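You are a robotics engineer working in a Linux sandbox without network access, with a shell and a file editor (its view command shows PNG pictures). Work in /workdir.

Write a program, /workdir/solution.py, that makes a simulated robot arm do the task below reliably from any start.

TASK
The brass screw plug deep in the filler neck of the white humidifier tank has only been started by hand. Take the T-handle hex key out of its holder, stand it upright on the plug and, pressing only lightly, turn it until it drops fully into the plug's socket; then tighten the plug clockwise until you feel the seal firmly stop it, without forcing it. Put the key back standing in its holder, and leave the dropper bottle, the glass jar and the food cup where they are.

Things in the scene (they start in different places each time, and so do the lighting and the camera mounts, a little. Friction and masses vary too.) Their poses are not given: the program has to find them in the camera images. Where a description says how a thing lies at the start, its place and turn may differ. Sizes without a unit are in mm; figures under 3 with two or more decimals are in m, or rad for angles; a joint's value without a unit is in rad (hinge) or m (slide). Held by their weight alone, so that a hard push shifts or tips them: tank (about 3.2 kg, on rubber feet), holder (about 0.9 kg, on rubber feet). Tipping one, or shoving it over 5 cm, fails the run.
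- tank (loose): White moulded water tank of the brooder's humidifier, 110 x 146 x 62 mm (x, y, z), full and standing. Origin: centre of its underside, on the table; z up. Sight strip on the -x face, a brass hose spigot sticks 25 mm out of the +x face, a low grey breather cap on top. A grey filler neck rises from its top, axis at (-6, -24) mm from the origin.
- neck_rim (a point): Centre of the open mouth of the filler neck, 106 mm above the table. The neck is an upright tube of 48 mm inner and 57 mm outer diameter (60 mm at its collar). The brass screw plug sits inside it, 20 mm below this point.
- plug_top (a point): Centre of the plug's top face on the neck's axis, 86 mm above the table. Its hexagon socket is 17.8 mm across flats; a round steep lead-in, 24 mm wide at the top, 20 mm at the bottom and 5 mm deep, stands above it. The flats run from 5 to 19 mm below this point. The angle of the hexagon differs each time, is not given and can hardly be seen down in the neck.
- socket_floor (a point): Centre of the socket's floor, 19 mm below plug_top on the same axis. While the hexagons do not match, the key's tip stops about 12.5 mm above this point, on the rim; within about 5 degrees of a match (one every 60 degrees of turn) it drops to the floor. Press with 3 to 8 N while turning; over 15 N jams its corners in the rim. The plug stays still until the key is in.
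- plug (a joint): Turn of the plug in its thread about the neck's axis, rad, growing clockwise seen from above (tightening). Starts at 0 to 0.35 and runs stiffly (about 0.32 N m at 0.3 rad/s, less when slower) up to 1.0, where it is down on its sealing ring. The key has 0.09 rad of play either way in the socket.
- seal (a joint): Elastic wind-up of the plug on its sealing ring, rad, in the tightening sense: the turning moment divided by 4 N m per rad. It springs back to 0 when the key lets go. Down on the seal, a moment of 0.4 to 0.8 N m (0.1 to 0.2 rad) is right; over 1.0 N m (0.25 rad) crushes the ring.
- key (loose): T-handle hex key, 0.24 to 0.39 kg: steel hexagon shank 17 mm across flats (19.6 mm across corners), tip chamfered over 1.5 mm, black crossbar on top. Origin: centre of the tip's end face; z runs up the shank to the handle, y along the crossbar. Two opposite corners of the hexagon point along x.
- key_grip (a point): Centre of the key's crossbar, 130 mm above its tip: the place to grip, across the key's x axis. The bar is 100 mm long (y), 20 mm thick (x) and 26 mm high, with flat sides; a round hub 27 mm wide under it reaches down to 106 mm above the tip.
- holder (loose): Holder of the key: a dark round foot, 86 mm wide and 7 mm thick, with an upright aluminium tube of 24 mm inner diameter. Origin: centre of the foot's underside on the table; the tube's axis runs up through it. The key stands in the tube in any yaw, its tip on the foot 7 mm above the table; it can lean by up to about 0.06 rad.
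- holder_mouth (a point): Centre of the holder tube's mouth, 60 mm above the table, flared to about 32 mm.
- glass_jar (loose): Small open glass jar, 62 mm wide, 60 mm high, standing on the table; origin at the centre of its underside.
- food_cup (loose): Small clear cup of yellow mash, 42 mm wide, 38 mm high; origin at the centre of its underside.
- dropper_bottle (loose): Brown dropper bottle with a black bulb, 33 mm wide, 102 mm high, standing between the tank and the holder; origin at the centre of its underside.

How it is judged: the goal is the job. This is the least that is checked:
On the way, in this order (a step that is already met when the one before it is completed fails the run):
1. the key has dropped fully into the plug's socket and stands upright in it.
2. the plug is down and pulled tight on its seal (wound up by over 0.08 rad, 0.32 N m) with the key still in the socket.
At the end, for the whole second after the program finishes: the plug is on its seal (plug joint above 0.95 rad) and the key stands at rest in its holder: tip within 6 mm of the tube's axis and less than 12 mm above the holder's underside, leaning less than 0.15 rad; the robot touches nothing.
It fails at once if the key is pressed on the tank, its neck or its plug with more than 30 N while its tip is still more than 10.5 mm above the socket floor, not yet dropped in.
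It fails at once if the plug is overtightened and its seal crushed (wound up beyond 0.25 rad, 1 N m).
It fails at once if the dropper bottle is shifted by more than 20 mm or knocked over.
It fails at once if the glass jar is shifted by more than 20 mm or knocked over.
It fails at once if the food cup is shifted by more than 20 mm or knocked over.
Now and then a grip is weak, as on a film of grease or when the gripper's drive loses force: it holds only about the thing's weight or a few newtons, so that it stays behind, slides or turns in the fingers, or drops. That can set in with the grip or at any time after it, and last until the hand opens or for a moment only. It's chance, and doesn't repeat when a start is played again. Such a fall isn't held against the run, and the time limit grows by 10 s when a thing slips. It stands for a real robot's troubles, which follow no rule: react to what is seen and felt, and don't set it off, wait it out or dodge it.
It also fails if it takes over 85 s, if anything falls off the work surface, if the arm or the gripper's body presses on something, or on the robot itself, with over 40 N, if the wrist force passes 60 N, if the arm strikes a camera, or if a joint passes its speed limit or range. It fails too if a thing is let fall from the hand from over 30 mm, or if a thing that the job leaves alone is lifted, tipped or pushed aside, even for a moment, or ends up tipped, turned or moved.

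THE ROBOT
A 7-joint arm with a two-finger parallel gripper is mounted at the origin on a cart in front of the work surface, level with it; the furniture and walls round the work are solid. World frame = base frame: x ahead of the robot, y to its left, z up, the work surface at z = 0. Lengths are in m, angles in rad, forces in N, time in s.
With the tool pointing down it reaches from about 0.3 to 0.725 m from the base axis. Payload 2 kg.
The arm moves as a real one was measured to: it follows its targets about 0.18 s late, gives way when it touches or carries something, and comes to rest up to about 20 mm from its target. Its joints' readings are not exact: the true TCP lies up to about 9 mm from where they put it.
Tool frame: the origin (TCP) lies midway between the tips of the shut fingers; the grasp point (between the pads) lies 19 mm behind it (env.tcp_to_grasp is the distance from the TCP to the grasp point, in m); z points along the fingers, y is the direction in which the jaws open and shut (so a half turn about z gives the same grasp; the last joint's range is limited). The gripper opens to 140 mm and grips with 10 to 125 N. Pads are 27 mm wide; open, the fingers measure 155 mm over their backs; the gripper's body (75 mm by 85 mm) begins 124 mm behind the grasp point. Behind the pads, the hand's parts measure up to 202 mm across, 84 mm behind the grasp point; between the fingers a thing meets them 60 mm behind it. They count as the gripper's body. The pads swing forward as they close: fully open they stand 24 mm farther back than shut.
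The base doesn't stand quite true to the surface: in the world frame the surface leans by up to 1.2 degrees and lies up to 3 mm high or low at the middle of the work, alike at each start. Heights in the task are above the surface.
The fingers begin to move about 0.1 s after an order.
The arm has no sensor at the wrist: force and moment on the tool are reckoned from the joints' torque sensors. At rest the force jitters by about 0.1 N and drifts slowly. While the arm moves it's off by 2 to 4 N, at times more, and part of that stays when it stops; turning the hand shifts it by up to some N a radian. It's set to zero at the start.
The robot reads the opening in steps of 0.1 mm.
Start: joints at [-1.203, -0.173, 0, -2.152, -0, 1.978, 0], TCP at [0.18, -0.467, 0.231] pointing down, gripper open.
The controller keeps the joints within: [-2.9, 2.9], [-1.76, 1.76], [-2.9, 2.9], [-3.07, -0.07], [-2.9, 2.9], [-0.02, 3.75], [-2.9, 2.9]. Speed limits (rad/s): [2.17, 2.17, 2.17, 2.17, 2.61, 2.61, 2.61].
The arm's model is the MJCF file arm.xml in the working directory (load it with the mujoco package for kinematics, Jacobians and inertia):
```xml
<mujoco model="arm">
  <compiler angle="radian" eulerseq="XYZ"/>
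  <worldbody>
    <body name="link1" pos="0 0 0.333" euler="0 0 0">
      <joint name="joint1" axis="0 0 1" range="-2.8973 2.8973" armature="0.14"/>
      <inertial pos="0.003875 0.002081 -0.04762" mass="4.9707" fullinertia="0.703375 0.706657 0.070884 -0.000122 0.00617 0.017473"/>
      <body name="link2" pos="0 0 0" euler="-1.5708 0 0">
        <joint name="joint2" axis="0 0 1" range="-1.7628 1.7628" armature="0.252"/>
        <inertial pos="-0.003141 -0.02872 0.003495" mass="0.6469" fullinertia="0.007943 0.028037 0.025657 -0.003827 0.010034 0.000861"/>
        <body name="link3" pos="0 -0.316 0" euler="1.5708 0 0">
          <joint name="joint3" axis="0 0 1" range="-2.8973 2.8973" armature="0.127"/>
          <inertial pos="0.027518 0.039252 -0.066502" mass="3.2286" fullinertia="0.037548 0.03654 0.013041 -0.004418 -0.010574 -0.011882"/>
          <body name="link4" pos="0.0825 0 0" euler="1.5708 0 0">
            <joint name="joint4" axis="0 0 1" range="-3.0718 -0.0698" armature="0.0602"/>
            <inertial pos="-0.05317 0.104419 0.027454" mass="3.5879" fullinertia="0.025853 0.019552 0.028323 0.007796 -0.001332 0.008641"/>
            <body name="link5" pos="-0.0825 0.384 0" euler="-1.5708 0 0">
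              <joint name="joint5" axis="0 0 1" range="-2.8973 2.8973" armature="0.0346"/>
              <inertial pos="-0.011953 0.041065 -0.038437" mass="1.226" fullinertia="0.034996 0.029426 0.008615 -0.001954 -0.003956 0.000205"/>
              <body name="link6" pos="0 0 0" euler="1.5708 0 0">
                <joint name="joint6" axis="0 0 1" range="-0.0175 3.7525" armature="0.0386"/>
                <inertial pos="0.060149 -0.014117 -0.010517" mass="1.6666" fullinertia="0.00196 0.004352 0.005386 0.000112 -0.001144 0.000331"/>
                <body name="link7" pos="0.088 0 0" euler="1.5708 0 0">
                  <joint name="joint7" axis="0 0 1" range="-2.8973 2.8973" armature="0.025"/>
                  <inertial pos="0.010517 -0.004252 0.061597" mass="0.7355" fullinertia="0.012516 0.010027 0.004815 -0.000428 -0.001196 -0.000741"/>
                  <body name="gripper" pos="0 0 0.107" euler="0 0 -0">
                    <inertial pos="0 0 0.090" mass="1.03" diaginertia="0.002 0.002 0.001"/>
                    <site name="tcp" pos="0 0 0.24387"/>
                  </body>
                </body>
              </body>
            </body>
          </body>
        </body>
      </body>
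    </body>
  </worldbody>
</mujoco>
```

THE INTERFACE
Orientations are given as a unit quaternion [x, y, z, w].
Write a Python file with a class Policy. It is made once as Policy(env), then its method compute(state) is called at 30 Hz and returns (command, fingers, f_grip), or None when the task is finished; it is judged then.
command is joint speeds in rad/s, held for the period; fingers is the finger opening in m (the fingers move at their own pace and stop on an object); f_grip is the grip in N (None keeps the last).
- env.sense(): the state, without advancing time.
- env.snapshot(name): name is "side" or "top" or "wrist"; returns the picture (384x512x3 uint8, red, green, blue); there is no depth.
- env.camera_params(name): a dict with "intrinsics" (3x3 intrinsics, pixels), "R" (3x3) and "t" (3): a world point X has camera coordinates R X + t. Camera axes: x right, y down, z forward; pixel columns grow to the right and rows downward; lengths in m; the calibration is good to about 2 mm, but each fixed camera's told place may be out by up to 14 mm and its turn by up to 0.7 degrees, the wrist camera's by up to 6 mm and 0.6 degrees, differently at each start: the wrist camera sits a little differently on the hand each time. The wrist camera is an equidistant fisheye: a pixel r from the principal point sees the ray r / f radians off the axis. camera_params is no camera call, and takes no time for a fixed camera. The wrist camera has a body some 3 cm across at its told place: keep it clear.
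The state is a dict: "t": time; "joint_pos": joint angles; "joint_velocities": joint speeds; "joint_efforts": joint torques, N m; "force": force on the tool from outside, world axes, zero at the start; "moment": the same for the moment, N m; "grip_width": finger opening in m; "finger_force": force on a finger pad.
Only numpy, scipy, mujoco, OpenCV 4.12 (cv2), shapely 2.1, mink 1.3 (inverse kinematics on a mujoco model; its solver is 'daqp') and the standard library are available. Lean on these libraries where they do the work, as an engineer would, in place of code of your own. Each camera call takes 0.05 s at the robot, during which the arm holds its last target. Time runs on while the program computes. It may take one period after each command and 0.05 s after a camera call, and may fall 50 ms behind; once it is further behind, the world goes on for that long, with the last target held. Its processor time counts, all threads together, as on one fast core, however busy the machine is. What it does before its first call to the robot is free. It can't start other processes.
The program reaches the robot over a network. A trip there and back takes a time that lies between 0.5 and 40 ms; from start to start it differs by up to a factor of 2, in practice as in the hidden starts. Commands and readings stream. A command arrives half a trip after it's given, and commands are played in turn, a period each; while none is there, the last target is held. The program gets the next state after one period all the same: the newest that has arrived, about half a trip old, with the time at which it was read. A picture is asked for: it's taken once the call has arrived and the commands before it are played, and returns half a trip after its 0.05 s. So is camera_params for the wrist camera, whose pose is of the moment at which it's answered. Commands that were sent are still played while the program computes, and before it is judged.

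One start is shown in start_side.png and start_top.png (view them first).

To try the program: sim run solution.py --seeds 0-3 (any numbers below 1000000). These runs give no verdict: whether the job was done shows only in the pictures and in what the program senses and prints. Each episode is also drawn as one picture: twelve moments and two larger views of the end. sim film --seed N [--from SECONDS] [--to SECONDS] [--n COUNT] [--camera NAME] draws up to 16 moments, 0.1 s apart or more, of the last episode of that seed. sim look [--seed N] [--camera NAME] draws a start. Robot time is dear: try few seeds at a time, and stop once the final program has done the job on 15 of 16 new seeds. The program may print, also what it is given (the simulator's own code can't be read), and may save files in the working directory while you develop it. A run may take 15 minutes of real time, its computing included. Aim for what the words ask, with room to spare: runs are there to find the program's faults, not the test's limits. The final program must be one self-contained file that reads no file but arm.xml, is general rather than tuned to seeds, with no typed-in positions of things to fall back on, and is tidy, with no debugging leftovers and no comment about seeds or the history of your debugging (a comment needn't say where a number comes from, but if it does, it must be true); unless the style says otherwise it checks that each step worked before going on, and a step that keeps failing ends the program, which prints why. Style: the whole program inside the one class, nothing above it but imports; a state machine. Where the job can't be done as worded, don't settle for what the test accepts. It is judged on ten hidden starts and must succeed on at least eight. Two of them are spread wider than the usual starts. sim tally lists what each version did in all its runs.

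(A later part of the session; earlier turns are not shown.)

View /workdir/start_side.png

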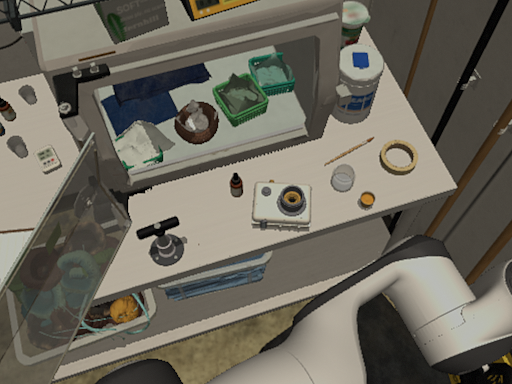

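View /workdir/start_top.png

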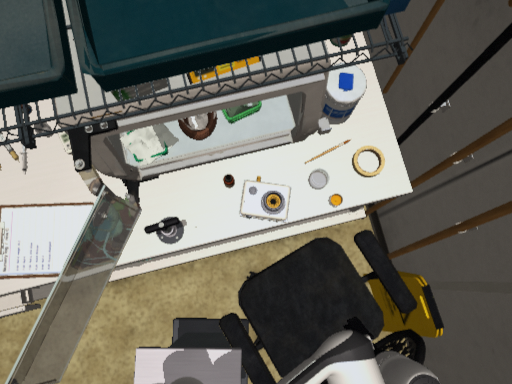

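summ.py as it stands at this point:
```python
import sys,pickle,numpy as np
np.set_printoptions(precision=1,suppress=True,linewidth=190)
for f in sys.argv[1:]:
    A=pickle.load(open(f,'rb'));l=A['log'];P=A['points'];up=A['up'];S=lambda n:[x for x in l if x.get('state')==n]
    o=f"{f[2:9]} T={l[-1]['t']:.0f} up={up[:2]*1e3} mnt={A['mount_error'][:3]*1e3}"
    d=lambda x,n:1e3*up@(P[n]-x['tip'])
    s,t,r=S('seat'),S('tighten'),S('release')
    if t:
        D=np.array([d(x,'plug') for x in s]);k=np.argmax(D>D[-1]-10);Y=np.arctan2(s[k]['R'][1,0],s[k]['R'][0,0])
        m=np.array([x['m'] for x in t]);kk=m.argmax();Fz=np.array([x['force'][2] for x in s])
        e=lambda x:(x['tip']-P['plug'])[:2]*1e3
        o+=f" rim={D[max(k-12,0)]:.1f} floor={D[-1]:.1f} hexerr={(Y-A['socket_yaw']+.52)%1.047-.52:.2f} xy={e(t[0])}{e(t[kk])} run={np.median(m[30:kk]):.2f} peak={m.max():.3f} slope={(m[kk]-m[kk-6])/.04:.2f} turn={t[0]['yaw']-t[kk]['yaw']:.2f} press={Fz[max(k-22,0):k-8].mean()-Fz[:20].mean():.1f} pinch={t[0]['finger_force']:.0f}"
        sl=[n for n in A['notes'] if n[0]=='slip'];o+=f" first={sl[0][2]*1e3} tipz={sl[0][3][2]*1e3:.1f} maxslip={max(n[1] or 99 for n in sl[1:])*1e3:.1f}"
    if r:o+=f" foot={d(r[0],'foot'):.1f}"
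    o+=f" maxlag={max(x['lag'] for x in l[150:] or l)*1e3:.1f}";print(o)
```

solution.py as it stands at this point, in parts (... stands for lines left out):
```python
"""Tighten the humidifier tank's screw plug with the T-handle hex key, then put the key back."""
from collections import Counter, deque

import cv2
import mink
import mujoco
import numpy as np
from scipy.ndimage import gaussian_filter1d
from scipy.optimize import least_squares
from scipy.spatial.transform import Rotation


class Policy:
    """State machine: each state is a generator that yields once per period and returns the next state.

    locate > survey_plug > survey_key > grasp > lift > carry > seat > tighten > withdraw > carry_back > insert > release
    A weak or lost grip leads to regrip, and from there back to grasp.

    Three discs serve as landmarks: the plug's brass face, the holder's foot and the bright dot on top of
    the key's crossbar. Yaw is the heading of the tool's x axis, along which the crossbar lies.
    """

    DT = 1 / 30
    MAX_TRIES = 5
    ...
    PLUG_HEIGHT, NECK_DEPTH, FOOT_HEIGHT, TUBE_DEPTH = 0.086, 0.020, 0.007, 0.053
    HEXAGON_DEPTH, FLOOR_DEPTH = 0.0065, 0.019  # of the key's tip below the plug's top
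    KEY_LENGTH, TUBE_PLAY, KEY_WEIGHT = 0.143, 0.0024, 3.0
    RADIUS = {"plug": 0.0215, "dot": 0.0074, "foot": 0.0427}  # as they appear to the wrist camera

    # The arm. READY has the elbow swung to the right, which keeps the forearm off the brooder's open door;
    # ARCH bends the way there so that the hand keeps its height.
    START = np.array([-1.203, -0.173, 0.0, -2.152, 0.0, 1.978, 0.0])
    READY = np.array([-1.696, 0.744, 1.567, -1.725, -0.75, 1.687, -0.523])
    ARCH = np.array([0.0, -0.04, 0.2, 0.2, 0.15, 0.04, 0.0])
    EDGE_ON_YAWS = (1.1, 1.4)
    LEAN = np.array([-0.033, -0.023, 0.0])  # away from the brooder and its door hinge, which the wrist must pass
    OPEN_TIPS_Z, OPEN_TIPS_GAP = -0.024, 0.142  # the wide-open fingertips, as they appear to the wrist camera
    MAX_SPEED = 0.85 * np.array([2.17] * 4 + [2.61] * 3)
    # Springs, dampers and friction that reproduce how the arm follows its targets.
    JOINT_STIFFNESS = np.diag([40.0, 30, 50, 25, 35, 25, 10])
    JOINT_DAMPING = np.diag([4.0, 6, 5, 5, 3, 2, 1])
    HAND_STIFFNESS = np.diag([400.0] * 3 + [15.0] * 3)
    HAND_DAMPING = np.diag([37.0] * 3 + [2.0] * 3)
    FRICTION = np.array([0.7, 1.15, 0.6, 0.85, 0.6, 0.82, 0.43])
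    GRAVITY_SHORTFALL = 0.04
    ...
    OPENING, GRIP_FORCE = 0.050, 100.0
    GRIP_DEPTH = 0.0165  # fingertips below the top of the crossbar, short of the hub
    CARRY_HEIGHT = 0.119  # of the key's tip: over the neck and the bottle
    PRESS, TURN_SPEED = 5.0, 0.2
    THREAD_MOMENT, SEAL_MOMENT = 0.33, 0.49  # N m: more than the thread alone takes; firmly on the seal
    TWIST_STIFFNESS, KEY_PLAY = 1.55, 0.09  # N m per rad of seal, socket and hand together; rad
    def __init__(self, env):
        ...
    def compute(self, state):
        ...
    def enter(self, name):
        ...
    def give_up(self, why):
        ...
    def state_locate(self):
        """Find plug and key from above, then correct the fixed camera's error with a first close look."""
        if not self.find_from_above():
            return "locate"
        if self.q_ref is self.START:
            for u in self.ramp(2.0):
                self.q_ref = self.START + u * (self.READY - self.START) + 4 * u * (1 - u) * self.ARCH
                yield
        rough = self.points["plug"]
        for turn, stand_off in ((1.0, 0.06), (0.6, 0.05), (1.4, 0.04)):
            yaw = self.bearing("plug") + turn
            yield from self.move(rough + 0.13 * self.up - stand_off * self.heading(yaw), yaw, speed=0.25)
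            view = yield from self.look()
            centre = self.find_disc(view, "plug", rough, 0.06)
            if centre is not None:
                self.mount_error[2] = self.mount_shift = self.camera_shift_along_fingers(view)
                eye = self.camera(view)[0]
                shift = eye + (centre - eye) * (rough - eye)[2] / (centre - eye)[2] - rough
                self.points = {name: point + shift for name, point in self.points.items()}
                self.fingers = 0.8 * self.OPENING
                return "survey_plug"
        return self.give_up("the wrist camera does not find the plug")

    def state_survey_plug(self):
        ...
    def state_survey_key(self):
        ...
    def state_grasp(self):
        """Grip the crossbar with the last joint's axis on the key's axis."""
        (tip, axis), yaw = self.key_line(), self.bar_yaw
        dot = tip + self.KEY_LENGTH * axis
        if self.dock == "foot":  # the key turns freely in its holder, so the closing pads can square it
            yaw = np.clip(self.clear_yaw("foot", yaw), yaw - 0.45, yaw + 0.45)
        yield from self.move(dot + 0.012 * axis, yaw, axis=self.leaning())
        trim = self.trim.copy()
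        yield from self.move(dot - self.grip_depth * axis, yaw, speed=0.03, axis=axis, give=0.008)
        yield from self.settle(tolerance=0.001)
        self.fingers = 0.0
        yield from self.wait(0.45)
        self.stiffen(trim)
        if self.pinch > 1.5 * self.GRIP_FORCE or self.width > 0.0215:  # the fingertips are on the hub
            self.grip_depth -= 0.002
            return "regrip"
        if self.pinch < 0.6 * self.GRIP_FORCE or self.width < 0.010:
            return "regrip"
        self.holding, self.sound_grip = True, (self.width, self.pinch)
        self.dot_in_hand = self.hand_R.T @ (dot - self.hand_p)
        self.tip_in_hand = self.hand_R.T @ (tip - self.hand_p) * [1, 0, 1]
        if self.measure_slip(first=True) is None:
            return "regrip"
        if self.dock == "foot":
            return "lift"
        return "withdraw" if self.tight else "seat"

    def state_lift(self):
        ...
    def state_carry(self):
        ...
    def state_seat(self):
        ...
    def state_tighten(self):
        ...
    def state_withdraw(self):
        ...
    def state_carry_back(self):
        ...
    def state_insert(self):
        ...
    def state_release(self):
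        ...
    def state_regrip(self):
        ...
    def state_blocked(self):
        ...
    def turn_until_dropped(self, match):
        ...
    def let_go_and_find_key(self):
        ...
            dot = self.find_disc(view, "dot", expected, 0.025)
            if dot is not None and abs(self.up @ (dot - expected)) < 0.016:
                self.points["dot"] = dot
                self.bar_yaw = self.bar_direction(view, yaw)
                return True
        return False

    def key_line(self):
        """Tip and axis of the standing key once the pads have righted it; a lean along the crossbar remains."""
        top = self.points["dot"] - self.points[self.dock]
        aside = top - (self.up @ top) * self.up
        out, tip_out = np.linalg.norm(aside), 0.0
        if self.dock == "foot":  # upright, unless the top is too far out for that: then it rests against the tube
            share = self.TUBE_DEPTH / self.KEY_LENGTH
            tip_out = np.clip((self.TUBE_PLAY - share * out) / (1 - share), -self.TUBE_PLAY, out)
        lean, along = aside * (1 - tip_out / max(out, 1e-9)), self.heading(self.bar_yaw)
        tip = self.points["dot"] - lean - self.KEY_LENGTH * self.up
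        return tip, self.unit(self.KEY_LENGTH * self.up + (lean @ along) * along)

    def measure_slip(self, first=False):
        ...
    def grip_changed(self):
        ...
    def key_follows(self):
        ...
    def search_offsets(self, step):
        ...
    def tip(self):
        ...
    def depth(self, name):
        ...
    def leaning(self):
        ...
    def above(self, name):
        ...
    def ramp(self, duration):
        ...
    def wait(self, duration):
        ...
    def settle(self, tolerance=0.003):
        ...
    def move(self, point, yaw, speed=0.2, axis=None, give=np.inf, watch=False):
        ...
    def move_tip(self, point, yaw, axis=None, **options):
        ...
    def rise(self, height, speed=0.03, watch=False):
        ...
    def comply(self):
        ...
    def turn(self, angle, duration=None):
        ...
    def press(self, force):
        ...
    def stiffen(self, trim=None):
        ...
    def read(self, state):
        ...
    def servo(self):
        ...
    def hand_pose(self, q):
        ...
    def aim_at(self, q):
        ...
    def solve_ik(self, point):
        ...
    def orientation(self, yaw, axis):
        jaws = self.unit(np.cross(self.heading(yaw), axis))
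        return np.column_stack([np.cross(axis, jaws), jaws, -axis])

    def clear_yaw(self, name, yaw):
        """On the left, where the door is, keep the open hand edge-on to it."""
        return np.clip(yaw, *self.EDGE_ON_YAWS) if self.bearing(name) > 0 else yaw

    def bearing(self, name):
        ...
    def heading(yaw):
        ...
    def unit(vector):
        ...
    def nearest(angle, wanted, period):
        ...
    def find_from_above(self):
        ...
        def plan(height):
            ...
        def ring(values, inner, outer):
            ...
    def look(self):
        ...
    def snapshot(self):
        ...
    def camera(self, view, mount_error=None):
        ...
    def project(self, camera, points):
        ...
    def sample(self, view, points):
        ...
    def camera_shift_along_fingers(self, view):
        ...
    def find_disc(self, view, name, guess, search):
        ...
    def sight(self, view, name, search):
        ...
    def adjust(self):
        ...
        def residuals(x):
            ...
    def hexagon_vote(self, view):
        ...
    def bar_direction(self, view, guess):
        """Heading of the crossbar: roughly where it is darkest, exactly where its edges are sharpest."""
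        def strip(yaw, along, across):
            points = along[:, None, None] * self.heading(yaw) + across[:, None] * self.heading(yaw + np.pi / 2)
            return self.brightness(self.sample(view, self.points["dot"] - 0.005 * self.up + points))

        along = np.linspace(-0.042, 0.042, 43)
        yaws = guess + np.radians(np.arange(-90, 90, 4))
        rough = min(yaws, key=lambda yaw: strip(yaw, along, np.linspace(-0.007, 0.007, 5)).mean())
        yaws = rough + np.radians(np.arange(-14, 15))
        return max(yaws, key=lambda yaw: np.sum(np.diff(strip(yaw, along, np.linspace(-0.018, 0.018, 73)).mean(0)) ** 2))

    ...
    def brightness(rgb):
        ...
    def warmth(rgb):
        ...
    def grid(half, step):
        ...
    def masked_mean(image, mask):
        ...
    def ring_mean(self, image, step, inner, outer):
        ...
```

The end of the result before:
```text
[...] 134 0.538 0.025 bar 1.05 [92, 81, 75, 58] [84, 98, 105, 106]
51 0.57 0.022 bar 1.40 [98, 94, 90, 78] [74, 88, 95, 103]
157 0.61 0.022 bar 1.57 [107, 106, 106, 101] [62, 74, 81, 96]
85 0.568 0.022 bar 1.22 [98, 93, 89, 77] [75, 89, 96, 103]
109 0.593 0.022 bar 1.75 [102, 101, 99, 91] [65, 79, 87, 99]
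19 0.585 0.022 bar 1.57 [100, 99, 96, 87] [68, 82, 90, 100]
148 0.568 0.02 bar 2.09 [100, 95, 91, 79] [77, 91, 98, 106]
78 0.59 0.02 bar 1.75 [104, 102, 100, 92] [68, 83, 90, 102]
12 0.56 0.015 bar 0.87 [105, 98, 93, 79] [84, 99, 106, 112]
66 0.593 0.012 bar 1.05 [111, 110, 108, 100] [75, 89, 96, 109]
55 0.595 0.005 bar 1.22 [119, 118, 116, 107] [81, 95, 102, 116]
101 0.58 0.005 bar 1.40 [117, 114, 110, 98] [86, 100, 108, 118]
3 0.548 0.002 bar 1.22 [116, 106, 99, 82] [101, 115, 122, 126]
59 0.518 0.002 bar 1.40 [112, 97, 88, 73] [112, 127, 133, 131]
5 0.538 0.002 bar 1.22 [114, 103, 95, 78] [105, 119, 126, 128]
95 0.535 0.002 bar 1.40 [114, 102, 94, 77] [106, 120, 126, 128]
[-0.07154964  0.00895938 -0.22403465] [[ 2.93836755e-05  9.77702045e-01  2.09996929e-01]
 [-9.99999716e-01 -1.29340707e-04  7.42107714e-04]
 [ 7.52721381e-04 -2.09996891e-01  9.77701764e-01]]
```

```bash
cd /workdir && python - <<'E'
s=open('solution.py').read()
s=s.replace("    EDGE_ON_YAWS = (1.1, 1.4)\n","    EDGE_ON_YAW, DOOR_BEARING = 1.1, 0.15  # the yaw that keeps the hand narrowest beside that door, and where it must\n")
s=s.replace('''        (tip, axis), yaw = self.key_line(), self.bar_yaw
        dot = tip + self.KEY_LENGTH * axis
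        if self.dock == "foot":  # the key turns freely in its holder, so the closing pads can square it
            yaw = np.clip(self.clear_yaw("foot", yaw), yaw - 0.45, yaw + 0.45)
        yield from self.move(dot + 0.012 * axis, yaw, axis=self.leaning())
''','''        skew = 0.0
        if self.dock == "foot":  # the key turns freely in its holder, so the closing pads can square it
            skew = np.clip(self.clear_yaw("foot", self.bar_yaw) - self.bar_yaw, -1.0, 1.0)
        yaw, self.fingers = self.bar_yaw + skew, self.OPENING + 0.03 * np.tan(abs(skew))
        tip, axis = self.key_line(yaw)
        dot = tip + self.KEY_LENGTH * axis
        yield from self.move(dot + 0.012 * axis, yaw, axis=self.leaning())
''')
s=s.replace('''        self.fingers = 0.0
        yield from self.wait(0.45)
''','''        closing_time, self.fingers = 0.15 + 6 * self.fingers, 0.0
        yield from self.wait(closing_time)
''')
s=s.replace("def key_line(self):","def key_line(self, yaw):").replace("self.heading(self.bar_yaw)\n        tip =","self.heading(yaw)\n        tip =")
s=s.replace('''        """On the left, where the door is, keep the open hand edge-on to it."""
        return np.clip(yaw, *self.EDGE_ON_YAWS) if self.bearing(name) > 0 else yaw
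''','''        """The nearer a landmark is to the door, the more nearly edge-on to it the hand is kept."""
        freedom = 6 * max(self.DOOR_BEARING - self.bearing(name), 0.0)
        return np.clip(yaw, self.EDGE_ON_YAW - freedom, self.EDGE_ON_YAW + freedom)
''')
open('solution.py','w').write(s)
E
python - <<'E'
import pickle,glob,os,numpy as np
f=max(glob.glob('/workdir/d/r*.pkl'),key=os.path.getmtime);A=pickle.load(open(f,'rb'))
l=[x for x in A['log'] if x['state']=='grasp'][-20:]
print([(round(x['t'],2),round(x['grip_width']*1e3,1),round(x['finger_force'])) for x in l])
l=[x for x in A['log'] if x['state']=='survey_plug'][:32]
print([(round(x['t'],2),round(x['grip_width']*1e3,1)) for x in l])
E
```

```text
[(42.38, 49.9, 0), (42.42, 49.9, 0), (42.45, 49.9, 0), (42.48, 49.9, 0), (42.52, 49.9, 0), (42.55, 49.9, 0), (42.58, 49.9, 0), (42.62, 49.9, 0), (42.65, 49.9, 0), (42.68, 49.9, 0), (42.72, 44.1, 0), (42.75, 35.9, 0), (42.78, 27.7, 0), (42.82, 19.4, 7), (42.85, 14.6, 101), (42.88, 14.6, 101), (42.92, 14.6, 101), (42.95, 14.6, 101), (42.98, 14.6, 101), (43.02, 14.6, 101)]
[(4.53, 140.0), (4.61, 140.0), (4.64, 140.0), (4.67, 140.0), (4.71, 134.1), (4.74, 126.0), (4.78, 117.6), (4.81, 109.4), (4.84, 101.0), (4.88, 92.7), (4.91, 84.3), (4.94, 76.0), (4.97, 67.7), (5.01, 59.3), (5.04, 51.0), (5.08, 42.7), (5.11, 40.2), (5.14, 40.0), (5.17, 40.0), (5.21, 40.0), (5.24, 40.0), (5.28, 40.0), (5.31, 40.0), (5.34, 40.0), (5.38, 40.0), (5.41, 40.0), (5.44, 40.0), (5.47, 40.0), (5.51, 40.0), (5.54, 40.0), (5.58, 40.0), (5.61, 40.0)]
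```

```bash
cd /workdir && python - <<'E'
s=open('solution.py').read()
s=s.replace('''        closing_time, self.fingers = 0.15 + 6 * self.fingers, 0.0
        yield from self.wait(closing_time)
''','''        while self.fingers > self.OPENING:
            self.fingers -= 0.003
            yield
        self.fingers = 0.0
        yield from self.wait(0.45)
''')
open('solution.py','w').write(s)
E
python mkdev.py && sim run dev.py --seeds 124,80 && python summ.py $(ls -t d/r*.pkl | head -2)
```

```text
seed 124: ran (44.52 s, 0.58 s of it while the program computed)
  peaks (forces smoothed over 0.04 s; joint_speed as a share of its limit): {'wrist_N': 5.84, 'joint_speed': 0.73}
  printed:
    The grip is not sound; taking the key anew.
    The plug is on its seal: 0.49 N m.
    Done: the key stands in its holder.
    /workdir/d/r251474_5748.pkl [(0, 'locate'), (4.2, 'survey_plug'), (8.5, 'survey_key'), (11.4, 'grasp'), (14.2, 'regrip'), (15.5, 'grasp'), (17.8, 'lift'), (19.9, 'carry'), (22.0, 'seat'), (26.1, 'tighten'), (34.8, 'withdraw'), (36.7, 'carry_back'), (38.6, 'insert'), (41.7, 'release'), (43.1, 'done')]
    {'plug': array([ 0.6202, -0.1595,  0.0875]), 'dot': array([0.5258, 0.0949, 0.1495]), 'foot': array([0.5248, 0.0904, 0.0055])} [-0.0007  0.0009 -0.004   0.0004 -0.0001 -0.0003] [0.0049 0.0275 0.9996] -0.004023609294850212
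seed 80: ran (45.53 s, 0.6 s of it while the program computed)
  peaks (forces smoothed over 0.04 s; joint_speed as a share of its limit): {'wrist_N': 4.57, 'joint_speed': 0.73}
  printed:
    The key slips as it is lifted; letting it down again.
    The grip is not sound; taking the key anew.
    The plug is on its seal: 0.49 N m.
    Done: the key stands in its holder.
    /workdir/d/r251725_5750.pkl [(0, 'locate'), (4.0, 'survey_plug'), (8.4, 'survey_key'), (11.4, 'grasp'), (14.1, 'lift'), (15.4, 'regrip'), (16.4, 'grasp'), (18.6, 'lift'), (20.8, 'carry'), (23.0, 'seat'), (27.0, 'tighten'), (35.7, 'withdraw'), (37.6, 'carry_back'), (39.6, 'insert'), (42.7, 'release'), (44.1, 'done')]
    {'plug': array([ 0.6114, -0.1919,  0.0878]), 'dot': array([0.5238, 0.101 , 0.1488]), 'foot': array([0.5228, 0.0969, 0.0046])} [ 0.0018 -0.0034  0.0005  0.0044  0.0002 -0.0033] [0.0035 0.0227 0.9997] 0.000561950192838823
seed 80 drawn, picture: /workdir/pics/film_26_80.png
seed 124 drawn, picture: /workdir/pics/film_26_124.png
2 run
r251725 T=44 up=[ 3.5 22.7] mnt=[ 1.8 -3.4  0.5] rim=6.9 floor=19.0 hexerr=-0.01 xy=[-0.9 -1.5][-1.5 -0.4] run=0.27 peak=0.504 slope=0.74 turn=1.42 press=5.2 pinch=100 first=[ -1.3   0.1 -18.7] tipz=127.4 maxslip=2.0 foot=-1.1 maxlag=4.9
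r251474 T=43 up=[ 4.9 27.5] mnt=[-0.7  0.9 -4. ] rim=7.1 floor=19.0 hexerr=-0.02 xy=[-0.3 -1.5][-0.9 -0.7] run=0.28 peak=0.510 slope=0.85 turn=1.42 press=5.5 pinch=101 first=[ -0.4   0.2 -16.6] tipz=127.1 maxslip=0.4 foot=-0.6 maxlag=3.2
```

```bash
cd /workdir && python - <<'E'
import pickle,numpy as np
np.set_printoptions(precision=4,suppress=True,linewidth=170)
for f,t0,t1 in (('d/r251474_5748.pkl',12.8,14.4),('d/r251725_5750.pkl',13,15.6)):
    A=pickle.load(open(f,'rb'));print(f,A['grip_depth'])
    for x in A['log']:
        if t0<x['t']<t1:print(round(x['t'],2),x['state'],round(x['grip_width']*1e3,1),round(x['finger_force']),np.round(x['force'],1),x['p'],round(x['yaw'],2))
    print([n for n in A['notes']][:20])
E
```

```bash
cd /workdir && sim film --seed 124 --from 12.6 --to 15.6 --n 12 --camera wrist
```

```text
d/r251474_5748.pkl 0.0165
12.83 grasp 96.7 0 [-3.1  1.5  1.2] [0.5251 0.0945 0.135 ] 1.2
12.87 grasp 96.7 0 [-3.6  1.2  1.1] [0.5252 0.0945 0.134 ] 1.2
12.9 grasp 96.7 0 [-3.7  2.1  0.4] [0.5252 0.0944 0.1332] 1.2
12.93 grasp 96.7 0 [-3.8  1.8  0.1] [0.5253 0.0943 0.1326] 1.2
12.97 grasp 96.7 0 [-4.5  2.9  0.5] [0.5253 0.0942 0.1322] 1.2
13.0 grasp 96.7 0 [-5.1  2.3  0.1] [0.5253 0.0941 0.1319] 1.2
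13.03 grasp 96.7 0 [-5.   2.2  0.7] [0.5253 0.094  0.1317] 1.2
13.07 grasp 96.7 0 [-5.3  2.1  1. ] [0.5254 0.0939 0.1317] 1.2
13.1 grasp 96.7 0 [-5.   2.2  1.1] [0.5254 0.0939 0.1317] 1.2
13.13 grasp 96.7 0 [-5.   2.   1.3] [0.5254 0.0939 0.1317] 1.2
13.17 grasp 96.7 0 [-5.   2.1  1.4] [0.5254 0.0939 0.1317] 1.2
13.2 grasp 96.7 0 [-4.8  2.3  1.1] [0.5254 0.0939 0.1317] 1.2
13.23 grasp 96.7 0 [-4.6  2.2  1.4] [0.5254 0.0939 0.1316] 1.2
13.27 grasp 96.7 0 [-4.6  2.1  1. ] [0.5254 0.0939 0.1315] 1.2
13.3 grasp 96.7 0 [-4.4  1.7  1.2] [0.5254 0.0939 0.1315] 1.2
13.33 grasp 94.1 0 [-5.   1.7  1.1] [0.5254 0.0939 0.1314] 1.2
13.37 grasp 91.1 0 [-5.3  1.4  0.9] [0.5254 0.094  0.1314] 1.2
13.4 grasp 88.1 0 [-5.3  1.6  0.5] [0.5254 0.0939 0.1313] 1.2
13.43 grasp 85.1 0 [-5.2  1.5  0.3] [0.5254 0.094  0.1313] 1.2
13.47 grasp 82.2 0 [-5.4  1.5  0.2] [0.5254 0.094  0.1313] 1.2
13.5 grasp 79.1 0 [-5.1  1.2  0.2] [0.5254 0.094  0.1313] 1.2
13.53 grasp 76.2 0 [-4.6  2.1  0.4] [0.5254 0.094  0.1313] 1.2
13.57 grasp 73.1 0 [-5.5  2.   0.7] [0.5255 0.094  0.1313] 1.2
13.6 grasp 70.2 0 [-3.4  1.8  0.2] [0.5255 0.094  0.1313] 1.2
13.63 grasp 67.1 0 [-2.9  1.5  0.3] [0.5255 0.0939 0.1314] 1.2
13.67 grasp 64.1 0 [-2.9  1.   0.2] [0.5256 0.0939 0.1314] 1.2
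13.7 grasp 61.1 0 [-3.8  1.3  0.6] [0.5256 0.0939 0.1314] 1.2
13.73 grasp 58.1 0 [-3.1  1.8  0.1] [0.5256 0.0939 0.1314] 1.2
13.77 grasp 55.1 0 [-3.2  1.4  1.1] [0.5256 0.0939 0.1314] 1.2
13.8 grasp 52.1 0 [-4.5  1.4  1.1] [0.5256 0.0939 0.1314] 1.2
13.83 grasp 49.2 0 [-4.1  1.6  1.9] [0.5256 0.0938 0.1314] 1.2
13.87 grasp 42.8 1 [-3.7  1.8  2.5] [0.5256 0.0939 0.1314] 1.2
13.9 grasp 34.7 1 [-4.4  2.9  1.9] [0.5256 0.0939 0.1314] 1.2
13.93 grasp 26.4 1 [-4.3  1.5  1.9] [0.5256 0.0939 0.1314] 1.2
13.97 grasp 18.5 27 [-5.4  0.6 10.6] [0.5256 0.0939 0.1314] 1.2
14.0 grasp 14.8 99 [-6.2 -0.1  1.1] [0.526  0.0941 0.132 ] 1.2
14.03 grasp 14.8 100 [-5.8  0.3  4.2] [0.5259 0.0941 0.1319] 1.2
14.07 grasp 14.8 100 [-5.7  0.2  4.4] [0.5259 0.0941 0.1319] 1.2
14.1 grasp 14.8 100 [-4.6  0.6  3.2] [0.5259 0.0941 0.1319] 1.2
14.13 grasp 14.8 100 [-4.3  0.5  3.6] [0.5259 0.0941 0.1319] 1.2
14.17 grasp 17.9 44 [-4.   0.7  1.9] [0.5258 0.0941 0.1318] 1.2
14.2 regrip 18.8 24 [-3.6  0.4  1. ] [0.5257 0.0941 0.1316] 1.2
14.23 regrip 19.0 21 [-4.2  0.3  1.1] [0.5257 0.0942 0.1316] 1.2
14.27 regrip 19.0 20 [-4.5  0.2  1.6] [0.5256 0.0942 0.1316] 1.2
14.3 regrip 19.0 20 [-3.9 -0.3  1.6] [0.5256 0.0943 0.1315] 1.2
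14.33 regrip 25.0 0 [-4.8 -0.  -0.6] [0.5255 0.0944 0.1315] 1.2
14.37 regrip 33.0 0 [-4.5  0.3 -0.2] [0.5255 0.0946 0.1314] 1.2
[(4.2, 'plug', array([ 0.6212, -0.1592,  0.0815])), (5.3, 'plug', array([ 0.6209, -0.1589,  0.0861])), ('hex', np.float32(0.68), np.float32(0.281)), (6.5, 'plug', array([ 0.62  , -0.1586,  0.0854])), ('hex', np.float32(0.68), np.float32(0.263)), (7.7, 'plug', array([ 0.6203, -0.1593,  0.0847])), ('hex', np.float32(0.68), np.float32(0.257)), (10.7, 'dot', array([0.5256, 0.0945, 0.1474])), (10.7, 'foot', array([0.5249, 0.0903, 0.0044])), (11.4, 'dot', array([0.5253, 0.0943, 0.1482])), (11.4, 'foot', array([0.5247, 0.0904, 0.0066])), (15.5, 'dot', array([0.5269, 0.0957, 0.149 ])), (17.8, 'dot', array([0.5273, 0.0958, 0.1489])), ('slip', np.float64(0.0008200976878511362), array([-0.0004,  0.0002, -0.0166]), array([-0.0009,  0.    ,  0.1271])), (18.7, 'dot', array([0.5225, 0.0933, 0.1746])), ('slip', np.float64(0.00020753372152640455), array([-0.0004,  0.0002, -0.0166]), array([-0.0009,  0.    ,  0.1271])), (19.9, 'dot', array([0.5217, 0.0946, 0.2611])), ('slip', np.float64(0.00030895398624604533), array([-0.0004,  0.0002, -0.0166]), array([-0.0009,  0.    ,  0.1271])), (22.0, 'dot', array([ 0.6207, -0.1528,  0.2613])), ('slip', np.float64(0.000256580142376896), array([-0.0004,  0.0002, -0.0166]), array([-0.0009,  0.    ,  0.1271]))]
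d/r251725_5750.pkl 0.0165
13.03 grasp 78.0 0 [ 1.5 -2.2  0.4] [0.5231 0.1001 0.1294] 1.1
13.06 grasp 78.0 0 [ 1.9 -3.1  1.2] [0.5231 0.1    0.129 ] 1.1
13.09 grasp 78.0 0 [ 2.3 -2.4  1.1] [0.5231 0.1    0.1287] 1.1
13.12 grasp 78.0 0 [ 2.3 -2.4  1. ] [0.5232 0.0999 0.1286] 1.1
13.16 grasp 78.0 0 [ 2.4 -2.1  0.8] [0.5232 0.0998 0.1285] 1.1
13.19 grasp 78.0 0 [ 2.4 -2.1  0.9] [0.5232 0.0997 0.1285] 1.1
13.22 grasp 78.0 0 [ 2.5 -2.4  1.1] [0.5232 0.0997 0.1286] 1.1
13.26 grasp 78.0 0 [ 2.6 -2.3  1.2] [0.5233 0.0997 0.1286] 1.1
13.29 grasp 78.0 0 [ 2.4 -2.1  0.9] [0.5233 0.0997 0.1285] 1.1
13.32 grasp 78.0 0 [ 2.3 -1.9  0.9] [0.5233 0.0997 0.1285] 1.1
13.36 grasp 78.0 0 [ 2.3 -1.7  1.1] [0.5233 0.0997 0.1284] 1.1
13.39 grasp 78.0 0 [ 2.  -1.8  1.1] [0.5233 0.0997 0.1284] 1.1
13.43 grasp 75.3 0 [ 2.  -2.   1.1] [0.5232 0.0997 0.1283] 1.1
13.46 grasp 72.3 0 [ 2.1 -2.3  0.8] [0.5232 0.0998 0.1283] 1.1
13.49 grasp 69.4 0 [ 2.7 -2.2  0.7] [0.5232 0.0998 0.1282] 1.1
13.53 grasp 66.3 0 [ 2.7 -2.2  1.1] [0.5232 0.0998 0.1282] 1.1
13.56 grasp 63.4 0 [ 2.6 -2.1  0.8] [0.5232 0.0998 0.1282] 1.1
13.59 grasp 60.3 0 [ 2.7 -2.   0.8] [0.5232 0.0998 0.1282] 1.1
13.62 grasp 57.4 0 [ 2.9 -2.   0.7] [0.5232 0.0998 0.1282] 1.1
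13.66 grasp 54.4 0 [ 3.6 -1.9  0.7] [0.5232 0.0999 0.1282] 1.1
13.69 grasp 51.4 0 [ 3.4 -1.2  0.7] [0.5232 0.0999 0.1282] 1.1
13.72 grasp 48.4 0 [ 3.8 -1.9  1.1] [0.5233 0.0998 0.1282] 1.1
13.76 grasp 42.0 0 [ 4.2 -1.7  0.9] [0.5234 0.0997 0.1282] 1.1
13.79 grasp 33.9 1 [ 3.3 -1.6  0.3] [0.5234 0.0997 0.1282] 1.1
13.82 grasp 25.7 3 [ 3.3 -1.7  1.8] [0.5234 0.0997 0.1282] 1.1
13.86 grasp 18.4 41 [ 2.1 -0.9  2.7] [0.5239 0.0998 0.1286] 1.1
13.89 grasp 15.3 103 [ 1.3 -0.8  0.2] [0.5243 0.0999 0.1291] 1.1
13.93 grasp 15.3 104 [ 1.8 -1.8  2.3] [0.5244 0.0998 0.129 ] 1.1
13.96 grasp 15.3 104 [ 1.4 -1.4  1.6] [0.5243 0.0998 0.129 ] 1.1
13.99 grasp 15.3 104 [ 1.3 -2.   2.2] [0.5244 0.0998 0.129 ] 1.1
14.03 grasp 15.3 104 [ 1.5 -2.   1.5] [0.5243 0.0998 0.129 ] 1.1
14.06 grasp 15.3 104 [ 1.5 -2.4  1.8] [0.5243 0.0998 0.129 ] 1.1
14.09 lift 15.3 104 [ 1.4 -2.   1.9] [0.5243 0.0998 0.129 ] 1.1
14.18 lift 15.3 104 [ 1.5 -2.1  2.6] [0.5243 0.0998 0.129 ] 1.1
14.21 lift 15.3 104 [ 1.5 -2.3  3.2] [0.5243 0.0999 0.129 ] 1.1
14.24 lift 15.3 104 [ 1.7 -2.6  2.4] [0.5243 0.0999 0.129 ] 1.1
14.28 lift 15.3 103 [ 1.7 -2.5 -1.3] [0.5244 0.1    0.1291] 1.1
14.31 lift 15.3 103 [ 1.8 -2.3 -2.4] [0.5244 0.1    0.1293] 1.1
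14.34 lift 15.3 103 [ 2.4 -2.7 -1.9] [0.5245 0.1001 0.1296] 1.1
14.38 lift 15.3 103 [ 2.9 -2.1 -1.6] [0.5244 0.1002 0.1301] 1.1
14.41 lift 15.3 103 [ 2.3 -2.1 -2.7] [0.5243 0.1001 0.1308] 1.1
14.44 lift 15.3 103 [ 2.9 -1.7 -3.2] [0.5241 0.1    0.132 ] 1.1
14.47 lift 15.3 103 [ 2.8 -0.9 -3. ] [0.5239 0.0999 0.1334] 1.1
14.51 lift 15.3 103 [ 3.2 -0.3 -4.8] [0.5236 0.0997 0.1352] 1.1
14.54 lift 15.3 103 [ 2.4 -0.7 -3.4] [0.5233 0.0996 0.1372] 1.1
14.57 lift 15.3 103 [ 2.9 -0.1 -2.4] [0.523  0.0994 0.1395] 1.1
14.61 lift 15.3 103 [ 2.7 -1.1 -3.3] [0.5226 0.0991 0.1418] 1.1
14.64 lift 15.3 103 [ 2.2  0.2 -3.3] [0.5223 0.0989 0.1441] 1.1
14.68 lift 15.3 103 [ 2.9 -0.7 -3.9] [0.522  0.0986 0.1464] 1.1
14.71 lift 15.3 103 [ 3.  -1.4 -4.5] [0.5218 0.0984 0.1484] 1.1
14.74 lift 15.3 103 [ 2.4 -0.9 -3.4] [0.5215 0.0982 0.1502] 1.1
14.78 lift 15.3 103 [ 1.5 -1.4 -2.9] [0.5213 0.0981 0.1517] 1.1
14.81 lift 15.3 103 [ 2.6 -2.  -2.7] [0.5212 0.098  0.1528] 1.1
14.84 lift 15.3 103 [ 2.1 -1.7 -2.7] [0.521  0.0979 0.1535] 1.1
14.88 lift 15.3 103 [ 1.9 -2.1 -3. ] [0.5209 0.098  0.1539] 1.1
14.91 lift 15.3 103 [ 2.3 -1.7 -2.9] [0.5208 0.098  0.154 ] 1.1
14.94 lift 15.3 103 [ 3.6 -1.5 -2.9] [0.5206 0.0981 0.1539] 1.1
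14.97 lift 15.3 103 [ 4.  -1.7 -2.5] [0.5205 0.0981 0.1538] 1.1
15.01 lift 15.3 103 [ 3.6 -0.6 -1.8] [0.5203 0.0982 0.1537] 1.1
15.09 lift 15.3 103 [ 3.8 -0.8 -1.9] [0.5203 0.0982 0.1537] 1.1
15.12 lift 15.1 95 [ 4.1 -0.7 -1.8] [0.5203 0.0982 0.1537] 1.1
15.16 lift 15.1 90 [ 3.6 -0.7 -1.7] [0.5203 0.0981 0.1538] 1.1
15.19 lift 15.1 85 [ 3.8 -0.7 -2. ] [0.5203 0.0981 0.1538] 1.1
15.22 lift 15.1 79 [ 3.2 -0.9 -1.9] [0.5204 0.0982 0.154 ] 1.1
15.26 lift 15.0 73 [ 3.9 -1.  -2.9] [0.5205 0.0985 0.1544] 1.1
15.29 lift 14.2 76 [ 4.  -1.1 -2.5] [0.5206 0.0987 0.1552] 1.1
15.32 lift 7.5 0 [ 3.3 -1.  -1.7] [0.5208 0.0988 0.1566] 1.1
15.36 regrip 0.8 0 [ 2.3 -1.2 -2.4] [0.5211 0.099  0.1588] 1.1
15.39 regrip 0.1 0 [2.5 0.1 2.7] [0.5216 0.0991 0.1611] 1.1
15.43 regrip 0.0 0 [ 4.2 -0.8 -0.1] [0.5224 0.0994 0.1623] 1.1
15.46 regrip 0.0 0 [ 3.1 -0.4  0.3] [0.5227 0.0993 0.1628] 1.1
15.49 regrip 6.0 0 [ 2.7 -0.3 -0. ] [0.5226 0.0991 0.1629] 1.1
15.53 regrip 14.0 0 [ 1.7 -0.8  0.2] [0.5221 0.0986 0.1627] 1.1
15.56 regrip 22.4 0 [ 2.1 -0.4  0. ] [0.5217 0.0982 0.1625] 1.1
15.59 regrip 30.7 0 [ 2.6 -0.  -1.3] [0.5213 0.0979 0.1624] 1.1
[(4.0, 'plug', array([ 0.6145, -0.1983,  0.0878])), (5.2, 'plug', array([ 0.6092, -0.1969,  0.0864])), ('hex', np.float32(0.67), np.float32(0.053)), (6.4, 'plug', array([ 0.6141, -0.1969,  0.0864])), ('hex', np.float32(0.66), np.float32(0.057)), (7.6, 'plug', array([ 0.6112, -0.1916,  0.0859])), ('hex', np.float32(0.69), np.float32(0.076)), (10.6, 'dot', array([0.5232, 0.0997, 0.1463])), (10.6, 'foot', array([0.5231, 0.0971, 0.0042])), (11.4, 'dot', array([0.5233, 0.1004, 0.1431])), (11.4, 'foot', array([0.5226, 0.0968, 0.0051])), (14.1, 'dot', array([0.5236, 0.0985, 0.15  ])), ('slip', np.float64(0.00317613169745978), array([-0.0013,  0.0001, -0.0187]), array([-0.0007,  0.    ,  0.1274])), (15.0, 'dot', array([0.5187, 0.0959, 0.1757])), ('slip', np.float64(0.0017648803729190365), array([-0.0013,  0.0001, -0.0187]), array([-0.0007,  0.    ,  0.1274])), (16.4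, 'dot', array([0.524 , 0.1001, 0.1487])), (18.6, 'dot', array([0.5248, 0.1008, 0.1491])), ('slip', np.float64(0.0019950214332492906), array([-0.0002,  0.0001, -0.0178]), array([-0.0009,  0.    ,  0.1272])), (19.6, 'dot', array([0.5197, 0.0982, 0.1751])), ('slip', np.float64(3.150284630318639e-05), array([-0.0002,  0.0001, -0.0178]), array([-0.0009,  0.    ,  0.1272]))]
```

```text
picture: /workdir/pics/part_9_124.png
```

View /workdir/pics/film_26_124.png

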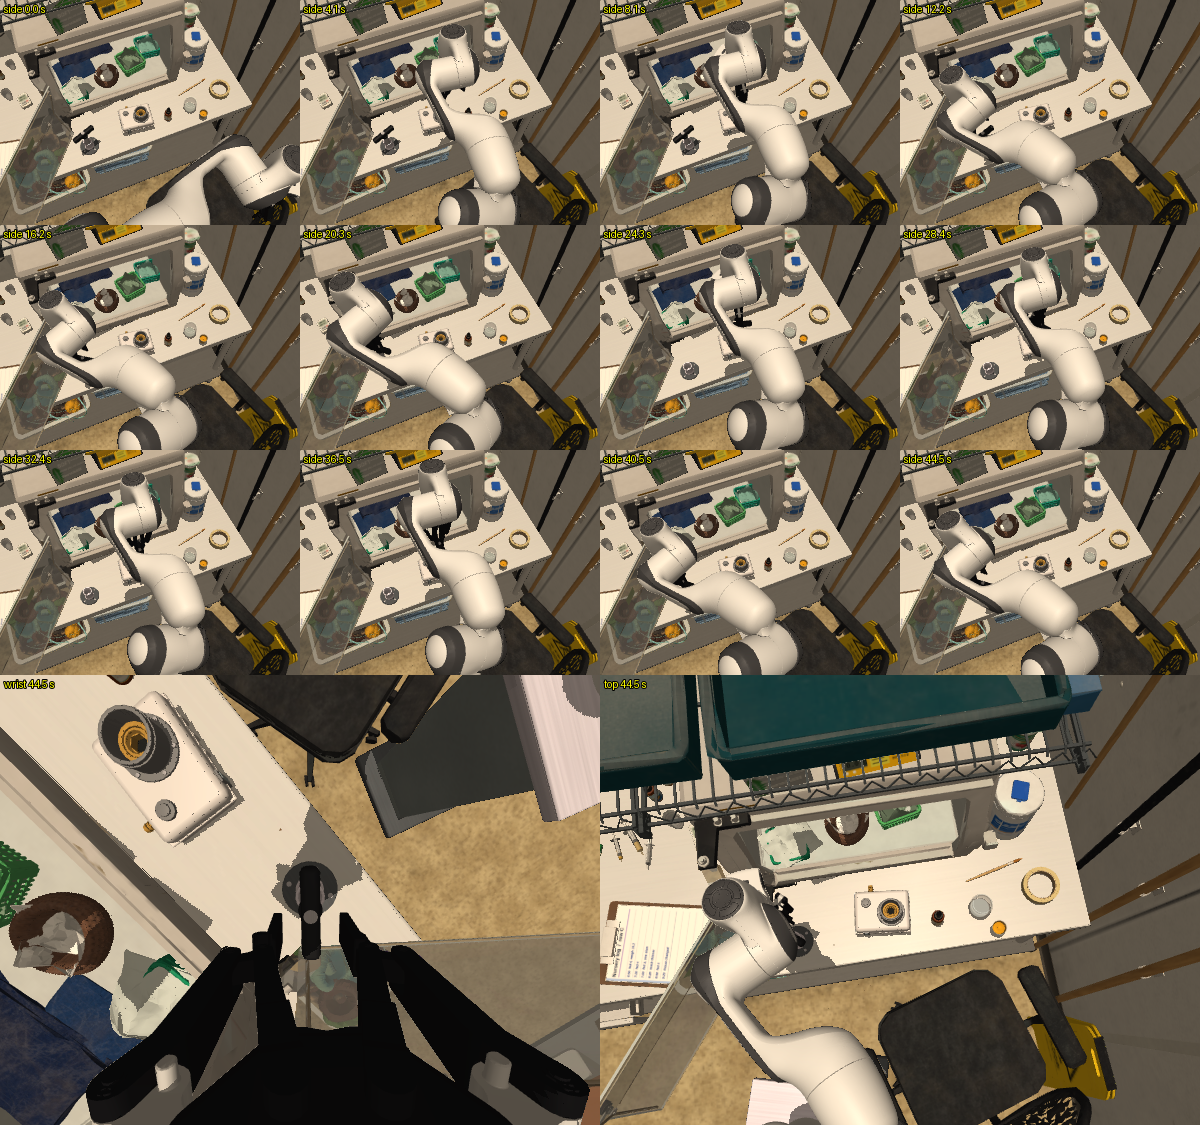

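```bash
cd /workdir && python summ.py $(ls -t d/r*.pkl | head -16) 2>&1 | cut -c1-230; awk 'length>120{print FILENAME": "FNR": "length}' solution.py; python - <<'E'
import re,ast
s=open('/workdir/solution.py').read()
t=ast.parse(s);c=[n for n in t.body if isinstance(n,ast.ClassDef)][0]
names=set()
for n in c.body:
    if isinstance(n,ast.Assign):
        for x in ast.walk(n.targets[0]):
            if isinstance(x,ast.Name):names.add(x.id)
    if isinstance(n,ast.FunctionDef):names.add(n.name)
names|=set(re.findall(r'self\.(\w+)',s))
for n in sorted(names):
    k=len(re.findall(r'\b'+n+r'\b',s))
    if k<2 and not n.startswith('state_'):print(n,k)
E
python -m pyflakes solution.py 2>&1 | head
```

```text
r251725 T=44 up=[ 3.5 22.7] mnt=[ 1.8 -3.4  0.5] rim=6.9 floor=19.0 hexerr=-0.01 xy=[-0.9 -1.5][-1.5 -0.4] run=0.27 peak=0.504 slope=0.74 turn=1.42 press=5.2 pinch=100 first=[ -1.3   0.1 -18.7] tipz=127.4 maxslip=2.0 foot=-1.1 max
r251474 T=43 up=[ 4.9 27.5] mnt=[-0.7  0.9 -4. ] rim=7.1 floor=19.0 hexerr=-0.02 xy=[-0.3 -1.5][-0.9 -0.7] run=0.28 peak=0.510 slope=0.85 turn=1.42 press=5.5 pinch=101 first=[ -0.4   0.2 -16.6] tipz=127.1 maxslip=0.4 foot=-0.6 max
r247588 T=51 up=[ 7.5 22.6] mnt=[ 3.4 -0.8 -3.2] rim=4.0 floor=16.0 hexerr=-0.00 xy=[-0.8 -0.9][ 0.3 -0.6] run=0.28 peak=0.508 slope=1.09 turn=1.23 press=0.1 pinch=3 first=[ -0.6   0.7 -17.3] tipz=127.2 maxslip=1.2 foot=-1.8 maxla
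r245192 T=50 up=[ 1.3 22. ] mnt=[-2.2  1.5  2.5] rim=4.9 floor=16.7 hexerr=-0.18 xy=[2.7 3.2][ 5.2 -2.8] run=0.28 peak=0.516 slope=1.26 turn=1.26 press=5.0 pinch=101 first=[  0.2   0.1 -18.9] tipz=127.3 maxslip=0.8 foot=-0.0 maxla
r243507 T=21 up=[ 7.9 22.4] mnt=[ 3.5 -0.7 -3.2] maxlag=2.9
r242317 T=41 up=[ 1.2 18.1] mnt=[-2.6 -1.9 -4.9] rim=5.8 floor=17.8 hexerr=0.08 xy=[ 1.  -0.3][ 0.4 -0.9] run=0.28 peak=0.515 slope=0.93 turn=1.51 press=5.3 pinch=101 first=[ -0.5   0.3 -16.4] tipz=127.4 maxslip=1.1 foot=-0.4 maxl
r242311 T=38 up=[ 1.  25.8] mnt=[ 1.3  3.3 -4.3] rim=5.8 floor=17.9 hexerr=-0.07 xy=[ 0.1 -1.5][-0.5 -0.9] run=0.28 peak=0.473 slope=0.38 turn=1.35 press=5.9 pinch=101 first=[  0.1   0.1 -17.5] tipz=127.2 maxslip=0.6 foot=0.5 maxl
r242285 T=39 up=[-1.3 20.5] mnt=[ 0.9 -0.1 -4.6] rim=3.9 floor=16.0 hexerr=-0.14 xy=[ 0.4 -1. ][ 1.4 -1.2] run=0.30 peak=0.505 slope=1.12 turn=1.29 press=6.3 pinch=100 first=[  3.2  -0.1 -16.7] tipz=127.4 maxslip=0.5 foot=-0.7 max
r238695 T=46 up=[ 2.7 33.1] mnt=[-3.3 -2.2 -0.6] rim=5.4 floor=17.4 hexerr=-0.20 xy=[-0.1 -1.3][-0.1 -1.2] run=0.28 peak=0.465 slope=0.82 turn=1.21 press=5.1 pinch=101 first=[  0.6  -0.2 -14.3] tipz=129.5 maxslip=0.5 foot=1.4 maxl
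r238599 T=44 up=[ 1.5 24.3] mnt=[-0.4 -1.8  0.6] rim=4.8 floor=15.9 hexerr=-0.16 xy=[-0.6 -0.4][-0.1 -0.2] run=0.28 peak=0.511 slope=0.92 turn=1.28 press=6.2 pinch=56 first=[  0.4  -0.  -18.8] tipz=126.4 maxslip=1.6 foot=-3.3 maxl
r238555 T=43 up=[-0.7 20.8] mnt=[-3.2  2.6 -1.3] rim=5.1 floor=17.2 hexerr=-0.19 xy=[ 0.2 -1.5][-0.3 -0.8] run=0.28 peak=0.493 slope=0.28 turn=1.25 press=5.5 pinch=100 first=[  0.3   0.1 -16.1] tipz=129.1 maxslip=1.5 foot=-0.5 max
r237865 T=21 up=[ 1.5 20.4] mnt=[-2.5 -1.3 -1.5] maxlag=18.1
r219386 T=14 up=[0. 0.] mnt=[-1.2  1.4  3.6] maxlag=27.5
r217869 T=50 up=[ 2.4 29.4] mnt=[-0.5 -4.9  0.1] rim=7.8 floor=17.9 hexerr=-0.46 xy=[-0.3 -1.6][-0.4 -1.2] run=0.27 peak=0.497 slope=0.79 turn=1.42 press=4.4 pinch=100 first=[  0.1  -0.4 -19.4] tipz=125.7 maxslip=0.9 foot=2.4 maxl
r217618 T=43 up=[ 4.4 31.6] mnt=[-5.1  0.5 -0.4] rim=7.1 floor=19.1 hexerr=0.08 xy=[-0.2 -1.5][-0.4 -1.3] run=0.28 peak=0.503 slope=1.11 turn=1.25 press=4.2 pinch=99 first=[  0.   -0.2 -16.4] tipz=128.5 maxslip=0.8 foot=1.4 maxlag
r217512 T=39 up=[-1.  29.4] mnt=[ 0.1  0.1 -1.7] rim=4.6 floor=16.6 hexerr=0.06 xy=[ 0.2 -1.2][ 0.  -1.6] run=0.28 peak=0.507 slope=1.20 turn=1.22 press=4.5 pinch=99 first=[ -0.3   0.1 -19.8] tipz=125.9 maxslip=0.3 foot=2.6 maxlag
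solution.py: 782: 121
__init__ 1
compute 1
```

```bash
cd /workdir && python - <<'E'
s=open('solution.py').read()
s=s.replace('''"""Tighten the humidifier tank's screw plug with the T-handle hex key, then put the key back."""\n''','')
s=s.replace('''    """State machine: each state is a generator that yields once per period and returns the next state.

''','''    """Tightens the humidifier tank's screw plug with the T-handle hex key, then puts the key back.

    A state machine: each state is a generator that yields once per period and returns the next state.
''')
s=s.replace("    EDGE_ON_YAW, DOOR_BEARING = 1.1, 0.15  # the yaw that keeps the hand narrowest beside that door, and where it must\n",
"    DOOR_BEARING, EDGE_ON_YAW = 0.15, 1.1  # from this bearing on, only this yaw keeps the hand clear of the door\n")
s=s.replace('''        yaws = rough + np.radians(np.arange(-14, 15))
        return max(yaws, key=lambda yaw: np.sum(np.diff(strip(yaw, along, np.linspace(-0.018, 0.018, 73)).mean(0)) ** 2))
''','''        yaws, across = rough + np.radians(np.arange(-14, 15)), np.linspace(-0.018, 0.018, 73)
        return max(yaws, key=lambda yaw: np.sum(np.diff(strip(yaw, along, across).mean(0)) ** 2))
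''')
open('solution.py','w').write(s)
E
head -25 solution.py; awk 'length>120' solution.py; sim run solution.py --seeds 1000-1003
```

```text
from collections import Counter, deque

import cv2
import mink
import mujoco
import numpy as np
from scipy.ndimage import gaussian_filter1d
from scipy.optimize import least_squares
from scipy.spatial.transform import Rotation


class Policy:
    """Tightens the humidifier tank's screw plug with the T-handle hex key, then puts the key back.

    A state machine: each state is a generator that yields once per period and returns the next state.
    locate > survey_plug > survey_key > grasp > lift > carry > seat > tighten > withdraw > carry_back > insert > release
    A weak or lost grip leads to regrip, and from there back to grasp.

    Three discs serve as landmarks: the plug's brass face, the holder's foot and the bright dot on top of
    the key's crossbar. Yaw is the heading of the tool's x axis, along which the crossbar lies.
    """

    DT = 1 / 30
    MAX_TRIES = 5

seed 1000: ran (41.18 s, 0.43 s of it while the program computed)
  peaks (forces smoothed over 0.04 s; joint_speed as a share of its limit): {'wrist_N': 6.06, 'joint_speed': 0.73}
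  printed:
    The plug is on its seal: 0.49 N m.
    Done: the key stands in its holder.
seed 1001: ran (41.75 s, 0.44 s of it while the program computed)
  peaks (forces smoothed over 0.04 s; joint_speed as a share of its limit): {'wrist_N': 4.19, 'joint_speed': 0.73}
  printed:
    The plug is on its seal: 0.49 N m.
    Done: the key stands in its holder.
seed 1002: ran (38.88 s, 0.54 s of it while the program computed)
  peaks (forces smoothed over 0.04 s; joint_speed as a share of its limit): {'wrist_N': 5.3, 'joint_speed': 0.75}
  printed:
    The plug is on its seal: 0.47 N m.
    Done: the key stands in its holder.
seed 1003: ran (39.21 s, 0.5 s of it while the program computed)
  peaks (forces smoothed over 0.04 s; joint_speed as a share of its limit): {'wrist_N': 4.52, 'joint_speed': 0.73}
  printed:
    The plug is on its seal: 0.49 N m.
    Done: the key stands in its holder.
seed 1000 drawn, picture: /workdir/pics/film_30_1000.png
seed 1001 drawn, picture: /workdir/pics/film_30_1001.png
seed 1002 drawn, picture: /workdir/pics/film_30_1002.png
seed 1003 drawn, picture: /workdir/pics/film_30_1003.png
4 run
```

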